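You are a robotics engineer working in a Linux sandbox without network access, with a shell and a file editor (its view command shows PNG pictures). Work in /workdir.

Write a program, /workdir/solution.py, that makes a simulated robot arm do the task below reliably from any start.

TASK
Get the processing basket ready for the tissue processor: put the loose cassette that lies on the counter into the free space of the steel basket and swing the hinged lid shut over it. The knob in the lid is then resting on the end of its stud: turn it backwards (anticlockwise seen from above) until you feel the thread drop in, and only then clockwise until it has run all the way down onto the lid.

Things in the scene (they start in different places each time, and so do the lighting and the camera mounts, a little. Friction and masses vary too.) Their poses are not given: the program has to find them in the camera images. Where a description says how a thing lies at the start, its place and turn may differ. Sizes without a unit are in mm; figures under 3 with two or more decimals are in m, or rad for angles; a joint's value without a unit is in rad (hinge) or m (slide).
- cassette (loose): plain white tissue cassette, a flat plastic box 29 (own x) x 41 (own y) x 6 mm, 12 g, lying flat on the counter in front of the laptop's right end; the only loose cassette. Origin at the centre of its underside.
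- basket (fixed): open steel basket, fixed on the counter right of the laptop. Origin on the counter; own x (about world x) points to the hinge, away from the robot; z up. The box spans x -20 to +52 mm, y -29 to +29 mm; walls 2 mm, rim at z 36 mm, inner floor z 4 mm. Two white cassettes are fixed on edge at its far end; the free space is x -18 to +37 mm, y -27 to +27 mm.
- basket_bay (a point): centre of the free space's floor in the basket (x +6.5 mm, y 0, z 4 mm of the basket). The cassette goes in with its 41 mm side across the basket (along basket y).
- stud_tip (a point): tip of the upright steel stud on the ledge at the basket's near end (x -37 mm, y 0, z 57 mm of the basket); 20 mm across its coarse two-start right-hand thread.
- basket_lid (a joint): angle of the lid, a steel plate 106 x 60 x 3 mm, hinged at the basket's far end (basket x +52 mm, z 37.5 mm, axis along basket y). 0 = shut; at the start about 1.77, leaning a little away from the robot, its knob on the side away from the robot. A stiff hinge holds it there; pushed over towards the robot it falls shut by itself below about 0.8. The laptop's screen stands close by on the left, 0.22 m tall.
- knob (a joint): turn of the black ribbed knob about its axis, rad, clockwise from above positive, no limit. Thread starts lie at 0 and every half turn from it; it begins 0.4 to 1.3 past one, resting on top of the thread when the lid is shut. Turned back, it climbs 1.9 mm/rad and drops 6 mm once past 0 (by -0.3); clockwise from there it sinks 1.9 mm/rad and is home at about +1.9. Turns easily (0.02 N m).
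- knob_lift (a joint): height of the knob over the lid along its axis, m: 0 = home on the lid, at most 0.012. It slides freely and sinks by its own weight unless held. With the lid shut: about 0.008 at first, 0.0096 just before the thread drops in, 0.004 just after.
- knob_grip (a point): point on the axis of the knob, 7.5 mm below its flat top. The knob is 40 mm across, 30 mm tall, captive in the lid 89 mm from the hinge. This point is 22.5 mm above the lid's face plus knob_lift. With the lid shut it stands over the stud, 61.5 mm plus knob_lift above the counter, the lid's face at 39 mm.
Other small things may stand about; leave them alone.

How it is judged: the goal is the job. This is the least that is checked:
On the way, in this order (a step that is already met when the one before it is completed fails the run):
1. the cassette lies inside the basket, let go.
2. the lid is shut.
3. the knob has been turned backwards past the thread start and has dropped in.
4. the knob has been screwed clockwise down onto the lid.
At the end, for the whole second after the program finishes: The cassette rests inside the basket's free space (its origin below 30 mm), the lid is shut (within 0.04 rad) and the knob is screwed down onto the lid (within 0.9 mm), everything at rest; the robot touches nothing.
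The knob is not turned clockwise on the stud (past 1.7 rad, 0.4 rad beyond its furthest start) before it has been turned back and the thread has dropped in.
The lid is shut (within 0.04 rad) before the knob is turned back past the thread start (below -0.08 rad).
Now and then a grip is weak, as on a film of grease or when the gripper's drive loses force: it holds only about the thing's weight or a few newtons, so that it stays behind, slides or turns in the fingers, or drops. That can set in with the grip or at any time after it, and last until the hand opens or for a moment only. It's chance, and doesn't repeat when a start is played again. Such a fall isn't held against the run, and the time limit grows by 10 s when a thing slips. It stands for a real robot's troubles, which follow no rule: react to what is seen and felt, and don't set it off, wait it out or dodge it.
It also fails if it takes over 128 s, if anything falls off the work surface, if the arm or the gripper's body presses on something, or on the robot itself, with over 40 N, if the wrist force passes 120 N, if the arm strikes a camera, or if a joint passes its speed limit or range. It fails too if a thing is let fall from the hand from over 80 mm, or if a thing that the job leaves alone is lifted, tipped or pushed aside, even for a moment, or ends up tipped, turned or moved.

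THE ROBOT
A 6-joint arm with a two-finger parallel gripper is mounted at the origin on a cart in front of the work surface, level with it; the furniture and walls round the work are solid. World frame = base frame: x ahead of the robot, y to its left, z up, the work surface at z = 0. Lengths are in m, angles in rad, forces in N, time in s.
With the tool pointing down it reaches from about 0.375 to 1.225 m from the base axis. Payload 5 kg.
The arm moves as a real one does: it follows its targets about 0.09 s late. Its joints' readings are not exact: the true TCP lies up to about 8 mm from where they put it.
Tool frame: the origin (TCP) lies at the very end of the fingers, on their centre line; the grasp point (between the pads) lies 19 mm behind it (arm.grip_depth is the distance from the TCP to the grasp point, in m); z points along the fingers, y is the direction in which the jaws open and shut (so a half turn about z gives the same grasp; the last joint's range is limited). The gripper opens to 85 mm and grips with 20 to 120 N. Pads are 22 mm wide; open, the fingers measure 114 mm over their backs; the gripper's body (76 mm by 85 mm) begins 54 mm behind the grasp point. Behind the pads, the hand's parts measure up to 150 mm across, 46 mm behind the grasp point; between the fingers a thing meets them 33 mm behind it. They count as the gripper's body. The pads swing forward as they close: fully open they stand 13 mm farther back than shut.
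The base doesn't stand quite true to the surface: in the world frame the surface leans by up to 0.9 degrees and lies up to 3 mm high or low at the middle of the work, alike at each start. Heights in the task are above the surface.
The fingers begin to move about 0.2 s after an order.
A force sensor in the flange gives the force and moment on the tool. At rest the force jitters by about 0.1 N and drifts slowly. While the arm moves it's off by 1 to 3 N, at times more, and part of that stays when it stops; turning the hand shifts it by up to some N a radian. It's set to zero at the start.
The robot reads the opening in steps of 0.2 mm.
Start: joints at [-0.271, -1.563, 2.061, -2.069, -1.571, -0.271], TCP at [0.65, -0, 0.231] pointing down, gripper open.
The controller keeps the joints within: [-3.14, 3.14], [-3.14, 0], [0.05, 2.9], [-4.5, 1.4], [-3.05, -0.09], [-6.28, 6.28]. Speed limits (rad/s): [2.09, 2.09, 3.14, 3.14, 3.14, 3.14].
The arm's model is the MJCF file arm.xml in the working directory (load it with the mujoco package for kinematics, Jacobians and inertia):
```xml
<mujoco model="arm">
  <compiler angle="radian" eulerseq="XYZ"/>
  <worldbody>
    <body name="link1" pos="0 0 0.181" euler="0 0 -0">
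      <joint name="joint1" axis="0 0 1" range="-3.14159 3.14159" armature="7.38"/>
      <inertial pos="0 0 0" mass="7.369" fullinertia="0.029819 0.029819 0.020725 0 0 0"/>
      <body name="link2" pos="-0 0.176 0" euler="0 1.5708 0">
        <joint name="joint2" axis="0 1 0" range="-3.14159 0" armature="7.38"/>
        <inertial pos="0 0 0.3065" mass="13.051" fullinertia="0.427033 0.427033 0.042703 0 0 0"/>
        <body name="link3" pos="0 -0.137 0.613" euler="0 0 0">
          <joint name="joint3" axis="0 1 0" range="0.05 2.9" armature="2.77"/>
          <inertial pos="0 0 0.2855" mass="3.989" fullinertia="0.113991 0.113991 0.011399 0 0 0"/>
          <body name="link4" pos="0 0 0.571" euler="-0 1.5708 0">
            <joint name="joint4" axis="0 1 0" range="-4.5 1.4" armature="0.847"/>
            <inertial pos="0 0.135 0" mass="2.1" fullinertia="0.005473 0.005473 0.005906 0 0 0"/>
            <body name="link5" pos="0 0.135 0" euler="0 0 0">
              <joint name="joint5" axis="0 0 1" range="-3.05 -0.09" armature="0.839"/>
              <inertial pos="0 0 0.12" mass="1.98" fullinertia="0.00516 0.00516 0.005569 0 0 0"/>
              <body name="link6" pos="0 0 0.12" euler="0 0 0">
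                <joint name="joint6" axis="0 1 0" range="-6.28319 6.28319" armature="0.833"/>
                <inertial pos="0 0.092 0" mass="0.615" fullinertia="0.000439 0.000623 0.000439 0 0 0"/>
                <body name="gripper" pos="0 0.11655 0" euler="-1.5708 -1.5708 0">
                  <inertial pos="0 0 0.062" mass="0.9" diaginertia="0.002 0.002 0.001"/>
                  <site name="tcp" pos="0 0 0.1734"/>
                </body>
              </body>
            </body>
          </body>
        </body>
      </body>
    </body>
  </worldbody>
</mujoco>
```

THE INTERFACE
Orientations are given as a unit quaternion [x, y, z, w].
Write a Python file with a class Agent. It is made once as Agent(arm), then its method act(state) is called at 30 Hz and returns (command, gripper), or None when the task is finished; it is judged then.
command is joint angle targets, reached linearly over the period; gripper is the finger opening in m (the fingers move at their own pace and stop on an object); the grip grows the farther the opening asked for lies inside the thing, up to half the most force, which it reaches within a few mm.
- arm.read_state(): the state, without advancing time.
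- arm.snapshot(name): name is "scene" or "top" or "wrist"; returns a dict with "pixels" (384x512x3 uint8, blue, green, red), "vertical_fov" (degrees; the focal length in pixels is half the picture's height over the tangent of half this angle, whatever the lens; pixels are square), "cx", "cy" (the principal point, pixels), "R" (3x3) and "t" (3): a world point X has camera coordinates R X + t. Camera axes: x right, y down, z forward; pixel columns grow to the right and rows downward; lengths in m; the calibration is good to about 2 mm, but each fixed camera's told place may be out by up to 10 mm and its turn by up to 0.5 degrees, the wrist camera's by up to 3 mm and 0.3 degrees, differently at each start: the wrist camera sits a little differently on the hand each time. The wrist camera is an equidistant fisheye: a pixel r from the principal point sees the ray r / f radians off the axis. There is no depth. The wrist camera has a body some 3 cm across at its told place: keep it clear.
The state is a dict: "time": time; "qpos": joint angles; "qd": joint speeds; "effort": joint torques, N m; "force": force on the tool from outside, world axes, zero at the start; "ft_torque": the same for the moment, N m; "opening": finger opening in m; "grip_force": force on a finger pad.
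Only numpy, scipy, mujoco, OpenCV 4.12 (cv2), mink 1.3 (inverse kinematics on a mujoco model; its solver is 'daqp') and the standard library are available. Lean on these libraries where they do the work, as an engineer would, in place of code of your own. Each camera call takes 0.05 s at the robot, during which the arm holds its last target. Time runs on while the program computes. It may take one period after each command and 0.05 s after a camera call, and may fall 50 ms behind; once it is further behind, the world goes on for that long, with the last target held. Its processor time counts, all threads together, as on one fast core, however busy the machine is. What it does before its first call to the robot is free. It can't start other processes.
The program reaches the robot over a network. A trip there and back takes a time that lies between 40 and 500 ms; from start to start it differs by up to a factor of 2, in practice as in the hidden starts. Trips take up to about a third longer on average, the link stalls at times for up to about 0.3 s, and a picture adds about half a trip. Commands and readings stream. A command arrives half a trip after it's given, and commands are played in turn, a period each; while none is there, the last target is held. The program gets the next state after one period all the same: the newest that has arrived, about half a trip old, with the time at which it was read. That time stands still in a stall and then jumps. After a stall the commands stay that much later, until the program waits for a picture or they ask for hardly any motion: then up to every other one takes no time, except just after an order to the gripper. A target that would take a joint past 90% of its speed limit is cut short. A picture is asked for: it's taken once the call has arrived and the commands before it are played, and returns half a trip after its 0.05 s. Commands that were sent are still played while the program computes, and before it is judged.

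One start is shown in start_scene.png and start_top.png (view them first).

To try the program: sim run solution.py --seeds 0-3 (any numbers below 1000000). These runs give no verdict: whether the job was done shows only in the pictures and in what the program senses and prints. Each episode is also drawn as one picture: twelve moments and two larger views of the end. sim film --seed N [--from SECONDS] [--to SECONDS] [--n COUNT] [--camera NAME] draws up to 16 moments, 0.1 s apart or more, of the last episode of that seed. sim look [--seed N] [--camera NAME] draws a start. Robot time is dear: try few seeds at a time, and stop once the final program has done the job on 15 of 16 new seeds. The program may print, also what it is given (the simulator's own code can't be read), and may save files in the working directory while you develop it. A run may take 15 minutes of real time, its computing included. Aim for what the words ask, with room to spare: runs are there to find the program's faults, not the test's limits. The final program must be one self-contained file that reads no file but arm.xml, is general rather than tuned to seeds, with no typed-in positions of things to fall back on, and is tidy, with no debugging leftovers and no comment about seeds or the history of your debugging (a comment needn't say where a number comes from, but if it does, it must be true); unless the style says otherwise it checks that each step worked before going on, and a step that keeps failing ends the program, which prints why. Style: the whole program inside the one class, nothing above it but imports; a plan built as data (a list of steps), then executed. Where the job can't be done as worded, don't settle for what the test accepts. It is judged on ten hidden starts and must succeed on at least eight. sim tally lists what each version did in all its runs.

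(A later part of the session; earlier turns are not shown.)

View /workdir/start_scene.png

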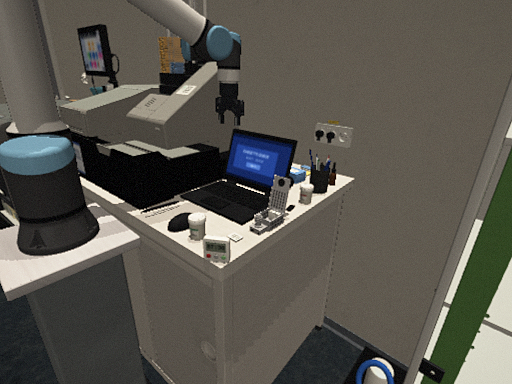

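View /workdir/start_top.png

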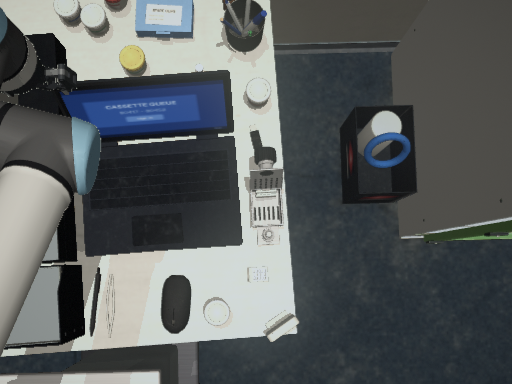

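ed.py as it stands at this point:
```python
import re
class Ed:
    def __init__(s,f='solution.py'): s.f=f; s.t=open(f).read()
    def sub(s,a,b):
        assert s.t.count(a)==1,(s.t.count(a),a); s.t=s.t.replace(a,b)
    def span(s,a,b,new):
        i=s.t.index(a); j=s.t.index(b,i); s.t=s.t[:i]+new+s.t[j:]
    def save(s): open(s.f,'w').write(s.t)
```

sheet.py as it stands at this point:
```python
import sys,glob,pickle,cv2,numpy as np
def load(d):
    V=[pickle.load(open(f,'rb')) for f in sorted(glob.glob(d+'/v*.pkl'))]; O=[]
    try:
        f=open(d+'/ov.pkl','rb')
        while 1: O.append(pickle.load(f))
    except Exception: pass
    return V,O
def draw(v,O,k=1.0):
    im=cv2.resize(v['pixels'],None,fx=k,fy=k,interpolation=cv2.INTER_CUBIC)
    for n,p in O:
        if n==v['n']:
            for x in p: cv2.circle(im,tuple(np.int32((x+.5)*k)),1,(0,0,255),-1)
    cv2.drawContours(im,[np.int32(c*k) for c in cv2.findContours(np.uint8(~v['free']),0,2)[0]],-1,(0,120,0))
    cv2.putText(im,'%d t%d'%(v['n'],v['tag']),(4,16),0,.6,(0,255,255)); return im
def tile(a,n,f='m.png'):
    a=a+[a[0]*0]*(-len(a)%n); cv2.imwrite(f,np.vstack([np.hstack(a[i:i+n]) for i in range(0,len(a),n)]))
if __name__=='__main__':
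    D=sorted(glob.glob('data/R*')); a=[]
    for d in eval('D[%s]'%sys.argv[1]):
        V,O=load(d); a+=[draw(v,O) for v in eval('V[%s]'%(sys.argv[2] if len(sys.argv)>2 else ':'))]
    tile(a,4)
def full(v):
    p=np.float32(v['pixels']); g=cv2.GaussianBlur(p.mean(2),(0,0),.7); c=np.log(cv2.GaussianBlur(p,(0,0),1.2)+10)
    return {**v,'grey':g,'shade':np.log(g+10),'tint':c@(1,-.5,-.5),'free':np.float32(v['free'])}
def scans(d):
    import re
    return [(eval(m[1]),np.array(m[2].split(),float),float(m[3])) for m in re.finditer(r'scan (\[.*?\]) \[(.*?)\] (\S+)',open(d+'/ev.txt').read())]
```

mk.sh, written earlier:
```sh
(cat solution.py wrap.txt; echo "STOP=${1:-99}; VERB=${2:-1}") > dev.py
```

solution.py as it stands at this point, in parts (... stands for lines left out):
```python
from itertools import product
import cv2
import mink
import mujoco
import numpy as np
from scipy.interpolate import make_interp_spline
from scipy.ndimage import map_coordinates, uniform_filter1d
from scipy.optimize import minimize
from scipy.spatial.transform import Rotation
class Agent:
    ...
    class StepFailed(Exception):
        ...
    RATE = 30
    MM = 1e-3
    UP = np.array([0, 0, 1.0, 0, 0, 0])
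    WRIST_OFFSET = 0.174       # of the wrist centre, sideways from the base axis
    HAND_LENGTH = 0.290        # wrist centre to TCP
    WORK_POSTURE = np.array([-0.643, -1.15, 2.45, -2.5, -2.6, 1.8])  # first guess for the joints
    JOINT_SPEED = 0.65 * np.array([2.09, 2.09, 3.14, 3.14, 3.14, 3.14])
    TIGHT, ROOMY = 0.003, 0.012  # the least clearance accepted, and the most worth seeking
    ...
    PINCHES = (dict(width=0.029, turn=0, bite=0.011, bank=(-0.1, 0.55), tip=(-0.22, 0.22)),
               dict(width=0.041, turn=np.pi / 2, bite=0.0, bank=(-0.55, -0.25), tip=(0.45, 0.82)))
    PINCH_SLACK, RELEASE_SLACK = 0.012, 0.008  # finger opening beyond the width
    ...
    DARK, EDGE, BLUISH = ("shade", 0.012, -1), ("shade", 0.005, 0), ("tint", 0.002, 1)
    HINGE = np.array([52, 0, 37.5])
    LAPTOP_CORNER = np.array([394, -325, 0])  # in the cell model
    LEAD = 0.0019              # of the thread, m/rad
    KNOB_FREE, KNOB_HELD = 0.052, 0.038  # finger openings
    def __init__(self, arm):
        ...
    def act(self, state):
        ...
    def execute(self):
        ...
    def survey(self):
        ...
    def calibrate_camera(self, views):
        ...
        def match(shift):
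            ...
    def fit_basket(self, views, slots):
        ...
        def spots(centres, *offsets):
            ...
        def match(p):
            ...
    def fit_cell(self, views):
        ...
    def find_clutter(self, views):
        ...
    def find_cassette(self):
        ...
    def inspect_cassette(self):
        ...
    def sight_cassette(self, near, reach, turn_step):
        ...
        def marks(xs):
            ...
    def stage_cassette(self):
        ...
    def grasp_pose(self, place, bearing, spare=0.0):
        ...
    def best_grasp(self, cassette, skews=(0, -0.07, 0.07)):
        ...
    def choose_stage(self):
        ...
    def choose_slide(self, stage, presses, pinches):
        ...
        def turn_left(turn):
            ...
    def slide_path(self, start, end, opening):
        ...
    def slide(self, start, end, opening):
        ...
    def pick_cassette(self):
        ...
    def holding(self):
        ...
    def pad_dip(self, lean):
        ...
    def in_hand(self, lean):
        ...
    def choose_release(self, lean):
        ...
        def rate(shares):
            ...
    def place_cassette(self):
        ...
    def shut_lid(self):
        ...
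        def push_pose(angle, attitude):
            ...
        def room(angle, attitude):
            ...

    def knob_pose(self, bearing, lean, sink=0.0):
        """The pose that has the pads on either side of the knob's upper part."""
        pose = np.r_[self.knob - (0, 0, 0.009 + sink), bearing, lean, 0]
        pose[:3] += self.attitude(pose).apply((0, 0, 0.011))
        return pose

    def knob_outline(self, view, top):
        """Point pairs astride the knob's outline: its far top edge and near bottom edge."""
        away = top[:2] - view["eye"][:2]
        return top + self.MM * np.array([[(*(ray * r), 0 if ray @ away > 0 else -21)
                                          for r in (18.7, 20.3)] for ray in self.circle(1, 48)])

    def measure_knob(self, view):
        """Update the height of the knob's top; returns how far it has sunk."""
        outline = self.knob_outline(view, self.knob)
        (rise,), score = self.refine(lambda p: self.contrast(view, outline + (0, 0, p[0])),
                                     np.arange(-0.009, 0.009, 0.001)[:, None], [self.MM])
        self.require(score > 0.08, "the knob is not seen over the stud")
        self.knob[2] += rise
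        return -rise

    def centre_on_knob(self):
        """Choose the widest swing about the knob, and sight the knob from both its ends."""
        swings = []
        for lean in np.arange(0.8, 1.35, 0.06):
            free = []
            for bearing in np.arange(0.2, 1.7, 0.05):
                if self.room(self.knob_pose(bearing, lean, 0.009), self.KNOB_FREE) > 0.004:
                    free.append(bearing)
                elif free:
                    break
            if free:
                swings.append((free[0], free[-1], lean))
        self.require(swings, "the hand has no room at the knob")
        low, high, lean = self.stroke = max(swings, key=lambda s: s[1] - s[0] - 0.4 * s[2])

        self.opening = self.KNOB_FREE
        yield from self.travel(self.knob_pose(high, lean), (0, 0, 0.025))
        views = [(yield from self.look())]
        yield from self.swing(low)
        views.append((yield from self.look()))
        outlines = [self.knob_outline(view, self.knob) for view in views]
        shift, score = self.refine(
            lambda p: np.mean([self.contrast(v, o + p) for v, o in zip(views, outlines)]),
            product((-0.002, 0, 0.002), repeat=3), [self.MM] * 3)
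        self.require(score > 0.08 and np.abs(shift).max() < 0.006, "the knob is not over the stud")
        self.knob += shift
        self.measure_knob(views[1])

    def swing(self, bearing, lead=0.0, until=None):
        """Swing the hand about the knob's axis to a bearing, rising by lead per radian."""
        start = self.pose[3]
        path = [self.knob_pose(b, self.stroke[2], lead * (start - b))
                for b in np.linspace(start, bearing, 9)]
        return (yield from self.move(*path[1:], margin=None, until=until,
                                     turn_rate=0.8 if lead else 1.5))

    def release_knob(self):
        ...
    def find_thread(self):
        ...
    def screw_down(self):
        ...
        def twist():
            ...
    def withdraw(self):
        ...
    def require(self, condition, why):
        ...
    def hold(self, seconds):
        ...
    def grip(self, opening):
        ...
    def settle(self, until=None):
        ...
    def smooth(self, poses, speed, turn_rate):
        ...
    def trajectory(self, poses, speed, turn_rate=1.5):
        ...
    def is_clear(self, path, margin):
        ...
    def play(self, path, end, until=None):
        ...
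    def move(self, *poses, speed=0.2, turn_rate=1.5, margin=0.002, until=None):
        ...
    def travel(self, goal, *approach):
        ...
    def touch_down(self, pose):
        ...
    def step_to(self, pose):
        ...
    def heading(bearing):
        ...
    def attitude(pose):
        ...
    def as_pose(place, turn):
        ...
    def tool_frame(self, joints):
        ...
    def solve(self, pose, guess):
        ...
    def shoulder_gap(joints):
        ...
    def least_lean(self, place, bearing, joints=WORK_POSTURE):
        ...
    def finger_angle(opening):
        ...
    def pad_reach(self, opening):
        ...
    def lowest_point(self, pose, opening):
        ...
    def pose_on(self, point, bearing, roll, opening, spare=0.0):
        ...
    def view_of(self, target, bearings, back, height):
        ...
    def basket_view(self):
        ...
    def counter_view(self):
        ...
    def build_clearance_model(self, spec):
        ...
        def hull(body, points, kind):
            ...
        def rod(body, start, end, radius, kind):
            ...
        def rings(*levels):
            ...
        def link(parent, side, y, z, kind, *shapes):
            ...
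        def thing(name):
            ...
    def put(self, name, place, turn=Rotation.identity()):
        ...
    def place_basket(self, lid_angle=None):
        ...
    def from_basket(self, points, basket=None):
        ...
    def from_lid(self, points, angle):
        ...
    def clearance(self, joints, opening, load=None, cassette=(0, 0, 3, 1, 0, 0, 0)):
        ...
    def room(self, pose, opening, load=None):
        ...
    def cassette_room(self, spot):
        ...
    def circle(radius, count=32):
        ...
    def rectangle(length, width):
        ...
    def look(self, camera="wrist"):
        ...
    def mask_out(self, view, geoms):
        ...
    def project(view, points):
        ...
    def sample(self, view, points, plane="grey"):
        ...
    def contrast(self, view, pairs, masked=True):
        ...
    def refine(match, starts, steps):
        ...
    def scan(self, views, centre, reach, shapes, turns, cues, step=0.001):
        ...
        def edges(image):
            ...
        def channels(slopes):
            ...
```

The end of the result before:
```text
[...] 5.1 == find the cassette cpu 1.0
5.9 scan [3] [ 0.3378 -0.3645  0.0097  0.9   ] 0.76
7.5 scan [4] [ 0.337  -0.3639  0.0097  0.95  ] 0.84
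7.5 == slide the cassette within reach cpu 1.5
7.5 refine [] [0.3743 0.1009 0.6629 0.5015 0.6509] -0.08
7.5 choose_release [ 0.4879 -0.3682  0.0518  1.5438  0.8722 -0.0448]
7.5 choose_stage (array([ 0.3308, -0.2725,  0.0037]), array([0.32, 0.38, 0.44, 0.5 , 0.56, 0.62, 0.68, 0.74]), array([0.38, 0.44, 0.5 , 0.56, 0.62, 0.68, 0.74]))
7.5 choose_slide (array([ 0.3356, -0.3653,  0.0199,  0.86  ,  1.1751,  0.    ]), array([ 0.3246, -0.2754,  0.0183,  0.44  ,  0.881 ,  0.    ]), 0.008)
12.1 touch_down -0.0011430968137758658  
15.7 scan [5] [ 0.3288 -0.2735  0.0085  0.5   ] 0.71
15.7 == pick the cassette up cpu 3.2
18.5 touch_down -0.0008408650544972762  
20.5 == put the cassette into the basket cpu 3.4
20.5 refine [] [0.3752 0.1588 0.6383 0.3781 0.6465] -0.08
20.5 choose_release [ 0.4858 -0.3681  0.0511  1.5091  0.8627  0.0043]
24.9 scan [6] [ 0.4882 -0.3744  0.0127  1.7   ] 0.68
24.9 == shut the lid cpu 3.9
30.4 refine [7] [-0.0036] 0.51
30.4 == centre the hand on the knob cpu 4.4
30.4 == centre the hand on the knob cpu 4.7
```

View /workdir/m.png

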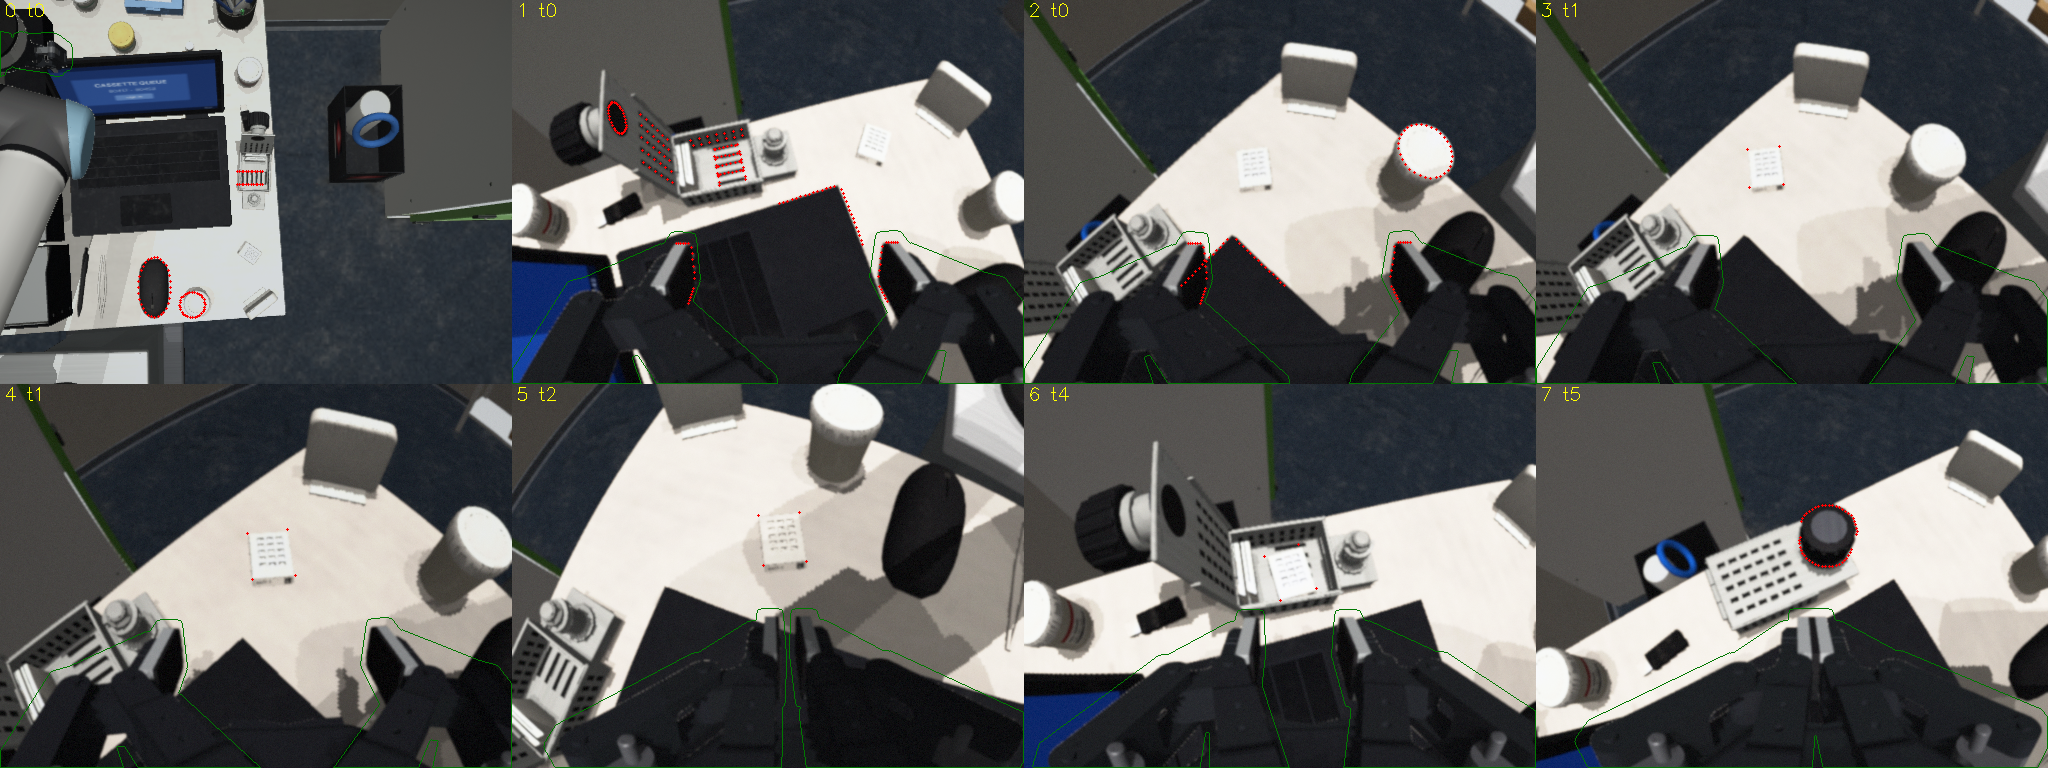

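```bash
cd /workdir && cat > p.py <<'E'
from ed import Ed
e=Ed()
e.span('    def knob_outline','    def measure_knob','''    def knob_match(self, view, shift):
        """Contrast along the edge of the paler disc on the knob's top, were it shifted so."""
        pairs = np.array([[(*(ray * r), 0) for r in (13.8, 12.2)] for ray in self.circle(1, 48)])
        return self.contrast(view, self.knob + shift + pairs * self.MM)

''')
e.sub('''        outline = self.knob_outline(view, self.knob)
        (rise,), score = self.refine(lambda p: self.contrast(view, outline + (0, 0, p[0])),''','''        (rise,), score = self.refine(lambda p: self.knob_match(view, (0, 0, p[0])),''')
e.sub('''        outlines = [self.knob_outline(view, self.knob) for view in views]
        shift, score = self.refine(
            lambda p: np.mean([self.contrast(v, o + p) for v, o in zip(views, outlines)]),
            product((-0.002, 0, 0.002), repeat=3), [self.MM] * 3)''','''        shift, score = self.refine(lambda p: np.mean([self.knob_match(view, p) for view in views]),
                                   product((-0.002, 0, 0.002), repeat=3), [self.MM] * 3)''')
e.save()
E
python p.py && bash mk.sh && sim run dev.py --seeds 7 2>&1 | tail -70
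```

```text
seed 7: ran (38.9 s, 3.5 s of it while the program computed)
  peaks (forces smoothed over 0.04 s; joint_speed as a share of its limit): {'wrist_N': 18.56, 'joint_speed': 0.61}
  printed:
    data/R9220397206_dbb0
    0.0 == survey the counter cpu 0.8
    0.5 scan [0] [ 0.4789 -0.3628  0.004   0.    ] 0.88
    5.1 refine [1, 2] [-0.0001 -0.0002  0.0034] 0.42
    5.1 scan [1] [ 0.4779 -0.3668  0.004  -0.04  ] 0.99
    5.1 refine [1] [ 0.4777 -0.3739  0.0037 -0.0586  1.74  ] 0.42
    5.1 refine [1, 2] [ 0.3928 -0.3275] 0.60
    5.1 scan [0, 2] [ 0.2438 -0.2625  0.0607  0.    ] 0.61
    5.1 scan [0] [ 0.2748 -0.1885  0.0187  0.    ] 0.95
    5.1 == find the cassette cpu 1.4
    5.9 scan [3] [ 0.3378 -0.3645  0.0097  0.9   ] 0.76
    7.5 scan [4] [ 0.337  -0.3639  0.0097  0.9   ] 0.83
    7.5 == slide the cassette within reach cpu 2.0
    7.5 refine [] [0.3743 0.1009 0.6629 0.5015 0.6509] -0.08
    7.5 choose_release [ 0.4879 -0.3682  0.0518  1.5438  0.8722 -0.0448]
    7.5 choose_stage (array([ 0.3308, -0.2725,  0.0037]), array([0.32, 0.38, 0.44, 0.5 , 0.56, 0.62, 0.68, 0.74]), array([0.38, 0.44, 0.5 , 0.56, 0.62, 0.68, 0.74]))
    7.5 choose_slide (array([ 0.3356, -0.3654,  0.0199,  0.86  ,  1.1751,  0.    ]), array([ 0.3245, -0.2759,  0.0181,  0.5   ,  0.8475,  0.    ]), 0.008)
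    12.3 touch_down -0.0012136811639291145  
    15.9 scan [5] [ 0.3288 -0.2735  0.0084  0.6   ] 0.70
    15.9 == pick the cassette up cpu 4.1
    18.6 touch_down -0.0006848692321558027  
    20.6 == put the cassette into the basket cpu 4.4
    20.6 refine [] [0.3751 0.1036 0.7462 0.499  0.6403] -0.08
    20.6 choose_release [ 0.4879 -0.3684  0.0518  1.5431  0.8706 -0.0425]
    24.9 scan [6] [ 0.4862 -0.3744  0.0127  1.3   ] 0.67
    24.9 == shut the lid cpu 5.0
    30.5 refine [7] [0.0013] 0.31
    30.5 == centre the hand on the knob cpu 5.6
    33.9 refine [8, 9] [-0.0029 -0.003  -0.0068] 0.44
    Trying again to centre the hand on the knob: the knob is not over the stud
    33.9 == centre the hand on the knob cpu 6.1
    37.4 refine [10, 11] [-0.0029 -0.0031 -0.007 ] 0.45
    Giving up: could not centre the hand on the knob: the knob is not over the stud
seed 7 drawn, picture: /workdir/pics/film_26_7.png
1 run
```

```bash
cd /workdir && cat > kz.py <<'E'
import sys
from sheet import *
from solution import Agent
d=sorted(glob.glob('data/R*'))[int(sys.argv[1])]; V,O=load(d); a=[]
for v in eval('V[%s]'%sys.argv[2]):
    k=3; v['pixels']=np.uint8(255*(v['pixels']/255.)**.6); im=draw(v,O,k); c=[p for n,p in O if n==v['n']]
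    c=np.int32(c[-1].mean(0)*k) if c else (256*k,200*k)
    a.append(cv2.getRectSubPix(im,(480,480),(int(c[0]),int(c[1]))))
tile(a,4)
E
python kz.py -1 7:11
```

View /workdir/m.png

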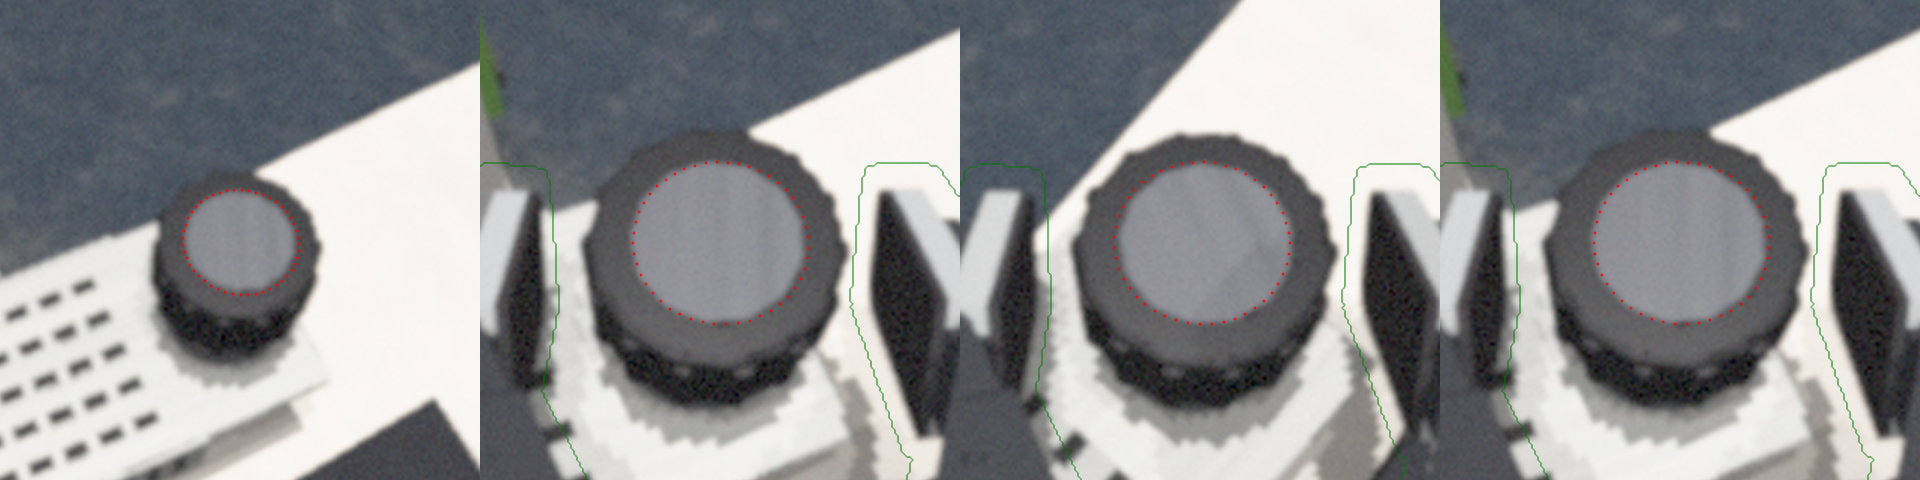

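```bash
cd /workdir && cat > k2.py <<'E'
from sheet import *
from solution import *
np.set_printoptions(precision=2,suppress=True)
d=sorted(glob.glob('data/R*'))[-1]; V,O=load(d); V=[full(v) for v in V]; a=Agent(None); a.basket=np.array([0.4777,-0.3739,0.0037,-0.0586]); K=a.from_basket((-37,0,77))
for v in V[7:10]: print(a.as_pose(v['tcp'],v['turn']))
def m(vs,p,r): return np.mean([a.contrast(v,K+1e-3*(p+np.array([[(*(ray*q),0) for q in (r+.5,r-.5)] for ray in a.circle(1,48)]))) for v in vs])
for vs in (V[8:10],V[7:10],V[10:12]): print(a.refine(lambda p:m(vs,p[:3],p[3]),[(0,0,0,12.),(0,-1,0,12.),(-1,0,0,12.)],[1,1,1,.3]))
for r in (11.8,12,12.2,12.4):
  print(r,[a.refine(lambda p:m([v],p,r),product((-1.,0,1),repeat=3),[1,1,1])[0] for v in V[7:11]])
E
python k2.py
```

```text
[ 0.49 -0.31  0.12  1.1   0.6  -0.  ]
[ 0.44 -0.38  0.07  1.15  0.86  0.  ]
[ 0.43 -0.38  0.07  0.7   0.86 -0.  ]
(array([-0.67, -0.81,  2.26, 11.94]), np.float64(0.42640119791030884))
(array([-0.89, -1.05,  1.18, 12.05]), np.float64(0.3535885810852051))
(array([-0.99, -1.13,  1.18, 12.05]), np.float64(0.4264507591724396))
11.8 [array([2.43, 2.36, 8.38]), array([-0.27, -0.06,  4.47]), array([-0.  , -0.45,  3.94]), array([-0.31, -0.08,  4.33])]
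12 [array([1.36, 1.1 , 5.1 ]), array([-0.76, -0.8 ,  2.31]), array([-0.76, -0.91,  1.75]), array([-0.79, -0.82,  2.15])]
12.2 [array([ 0.3 , -0.14,  1.85]), array([-1.25, -1.54,  0.12]), array([-1.5 , -1.36, -0.37]), array([-1.27, -1.56, -0.03])]
12.4 [array([-0.16, -0.73,  0.33]), array([-1.73, -2.28, -2.06]), array([-2.23, -1.81, -2.47]), array([-1.73, -2.26, -2.12])]
```

```bash
cd /workdir && sed -i 's/for r in (13.8, 12.2)/for r in (12.7, 11.5)/' solution.py && bash mk.sh && sim run dev.py --seeds 7 2>&1 | grep -v -e scan -e choose | tail -70
```

```text
seed 7: ran (36.35 s, 3.0 s of it while the program computed)
  peaks (forces smoothed over 0.04 s; joint_speed as a share of its limit): {'wrist_N': 15.97, 'joint_speed': 0.64}
  printed:
    data/R9220688714_8501
    0.0 == survey the counter cpu 0.6
    5.1 refine [1, 2] [-0.0001 -0.0002  0.0034] 0.42
    5.1 refine [1] [ 0.4777 -0.3739  0.0037 -0.0586  1.74  ] 0.42
    5.1 refine [1, 2] [ 0.3928 -0.3275] 0.60
    5.1 == find the cassette cpu 1.2
    7.5 == slide the cassette within reach cpu 1.7
    7.5 refine [] [0.3743 0.1009 0.6629 0.5015 0.6509] -0.08
    12.1 touch_down -0.0011171172699090022  
    15.6 == pick the cassette up cpu 3.9
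    18.4 touch_down -0.0008584142971106851  
    20.4 == put the cassette into the basket cpu 4.1
    20.4 refine [] [0.3752 0.1588 0.6383 0.3781 0.6465] -0.08
    24.7 == shut the lid cpu 4.8
    30.2 refine [7] [0.0018] 0.33
    30.2 == centre the hand on the knob cpu 5.4
    33.7 refine [8, 9] [-0.0011 -0.0012 -0.0008] 0.47
    33.7 refine [9] [-0.0001] 0.47
    33.7 centre_on_knob None [ 0.4397 -0.3729  0.0816] [0.7  1.15 0.86]
    33.7 == turn the knob back until it drops in cpu 5.9
    Trying again to turn the knob back until it drops in: the way is blocked
    34.2 == turn the knob back until it drops in cpu 5.9
    Giving up: could not turn the knob back until it drops in: the way is blocked
seed 7 drawn, picture: /workdir/pics/film_27_7.png
1 run
```

```bash
cd /workdir && cat > p.py <<'E'
from ed import Ed
e=Ed()
e.span('    def centre_on_knob','    def swing','''    def choose_stroke(self):
        """The widest swing about the knob: its clockwise and anticlockwise ends, and the lean."""
        swings = []
        for lean in np.arange(0.74, 1.35, 0.04):
            free = []
            for bearing in np.arange(0.2, 1.7, 0.04):
                if self.room(self.knob_pose(bearing, lean, 0.009), self.KNOB_FREE) > 0.004:
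                    free.append(bearing)
                elif free:
                    break
            if free:
                swings.append((free[0], free[-1], lean))
        self.require(swings, "the hand has no room at the knob")
        return max(swings, key=lambda s: s[1] - s[0] - 0.3 * s[2])

    def centre_on_knob(self):
        """Put the fingers round the knob and sight it from both ends of their swing."""
        low, high, lean = self.stroke = self.choose_stroke()
        self.opening = self.KNOB_FREE
        yield from self.travel(self.knob_pose(high, lean), (0, 0, 0.025))
        views = [(yield from self.look())]
        yield from self.swing(low)
        views.append((yield from self.look()))
        shift, score = self.refine(lambda p: np.mean([self.knob_match(view, p) for view in views]),
                                   product((-0.002, 0, 0.002), repeat=3), [self.MM] * 3)
        self.require(score > 0.08 and np.abs(shift).max() < 0.008, "the knob is not over the stud")
        self.knob += shift
        self.stroke = self.choose_stroke()
        yield from self.release_knob()

''')
e.sub("return (yield from self.move(*path[1:], margin=None","return (yield from self.move(*path, margin=None")
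e.save()
E
python p.py && bash mk.sh && sim run dev.py --seeds 7 2>&1 | grep -v -e scan -e choose | tail -70
```

```text
seed 7: ran (123.51 s, 3.56 s of it while the program computed)
  peaks (forces smoothed over 0.04 s; joint_speed as a share of its limit): {'wrist_N': 17.06, 'joint_speed': 0.63}
  printed:
    data/R9220768958_d4b0
    0.0 == survey the counter cpu 0.7
    5.0 refine [1, 2] [-0.0001 -0.0002  0.0035] 0.42
    5.0 refine [1] [ 0.4778 -0.3744  0.0023 -0.0592  1.7445] 0.43
    5.0 refine [1, 2] [ 0.3926 -0.3277] 0.63
    5.0 == find the cassette cpu 1.3
    7.3 == slide the cassette within reach cpu 1.8
    7.3 refine [] [0.3738 0.1135 0.6712 0.4971 0.6475] -0.08
    11.3 touch_down 0.00017186996563173934  
    14.9 == pick the cassette up cpu 3.8
    17.8 touch_down -0.0008320090734456349  
    19.7 == put the cassette into the basket cpu 4.0
    19.7 refine [] [0.3744 0.1588 0.6515 0.4015 0.6445] -0.08
    24.2 == shut the lid cpu 4.7
    29.7 refine [7] [0.0023] 0.34
    29.7 == centre the hand on the knob cpu 5.3
    33.4 refine [8, 9] [-0.0012 -0.0006 -0.    ] 0.48
    35.4 refine [10] [0.] 0.48
    35.4 release_knob -4.687499999999306e-05 [ 0.4397 -0.3728  0.0817] 
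    35.4 centre_on_knob None [ 0.4397 -0.3728  0.0817] [0.76 1.2  0.9 ]
    35.4 == turn the knob back until it drops in cpu 6.7
    39.9 refine [11] [0.0004] 0.49
    39.9 release_knob -0.00035937499999999306 [ 0.4397 -0.3728  0.082 ] 
    45.2 refine [12] [-0.0048] 0.48
    45.2 release_knob 0.0048125000000000025 [ 0.4397 -0.3728  0.0772] 
    46.9 == screw the knob down cpu 7.1
    50.8 refine [13] [-0.001] 0.49
    50.8 release_knob 0.0009687500000000061 [ 0.4397 -0.3728  0.0767] 
    55.1 refine [14] [-0.0009] 0.49
    55.1 release_knob 0.0008593750000000061 [ 0.4397 -0.3728  0.0759] 
    59.3 refine [15] [-0.0009] 0.49
    59.3 release_knob 0.0008906250000000061 [ 0.4397 -0.3728  0.075 ] 
    63.6 refine [16] [-0.0008] 0.49
    63.6 release_knob 0.0008437500000000061 [ 0.4397 -0.3728  0.0741] 
    67.7 refine [17] [-0.0008] 0.48
    67.7 release_knob 0.0008437500000000061 [ 0.4397 -0.3728  0.0733] 
    71.9 refine [18] [-0.0007] 0.48
    71.9 release_knob 0.000703125000000006 [ 0.4397 -0.3728  0.0726] 
    76.1 refine [19] [0.0001] 0.48
    76.1 release_knob -9.374999999999306e-05 [ 0.4397 -0.3728  0.0727] 
    80.3 refine [20] [-0.0001] 0.49
    80.3 release_knob 7.812500000000694e-05 [ 0.4397 -0.3728  0.0726] 
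    84.4 refine [21] [-0.] 0.49
    84.4 release_knob 6.938893903907228e-18 [ 0.4397 -0.3728  0.0726] 
    Trying again to screw the knob down: the knob does not run down onto the lid
    84.4 == screw the knob down cpu 8.4
    88.6 refine [22] [-0.] 0.49
    88.6 release_knob 6.938893903907228e-18 [ 0.4397 -0.3728  0.0726] 
    92.8 refine [23] [0.] 0.49
    92.8 release_knob -4.687499999999306e-05 [ 0.4397 -0.3728  0.0726] 
    97.0 refine [24] [-0.] 0.49
    97.0 release_knob 4.687500000000694e-05 [ 0.4397 -0.3728  0.0726] 
    101.3 refine [25] [-0.] 0.49
    101.3 release_knob 1.562500000000694e-05 [ 0.4397 -0.3728  0.0726] 
    105.4 refine [26] [-0.] 0.49
    105.4 release_knob 6.938893903907228e-18 [ 0.4397 -0.3728  0.0726] 
    109.6 refine [27] [0.] 0.49
    109.6 release_knob -1.562499999999306e-05 [ 0.4397 -0.3728  0.0726] 
    113.8 refine [28] [-0.] 0.49
    113.8 release_knob 1.562500000000694e-05 [ 0.4397 -0.3728  0.0726] 
    117.9 refine [29] [-0.] 0.49
    117.9 release_knob 6.938893903907228e-18 [ 0.4397 -0.3728  0.0726] 
    122.1 refine [30] [-0.] 0.48
    122.1 release_knob 6.938893903907228e-18 [ 0.4397 -0.3728  0.0726] 
    Giving up: could not screw the knob down: the knob does not run down onto the lid
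seed 7 drawn, picture: /workdir/pics/film_28_7.png
1 run
```

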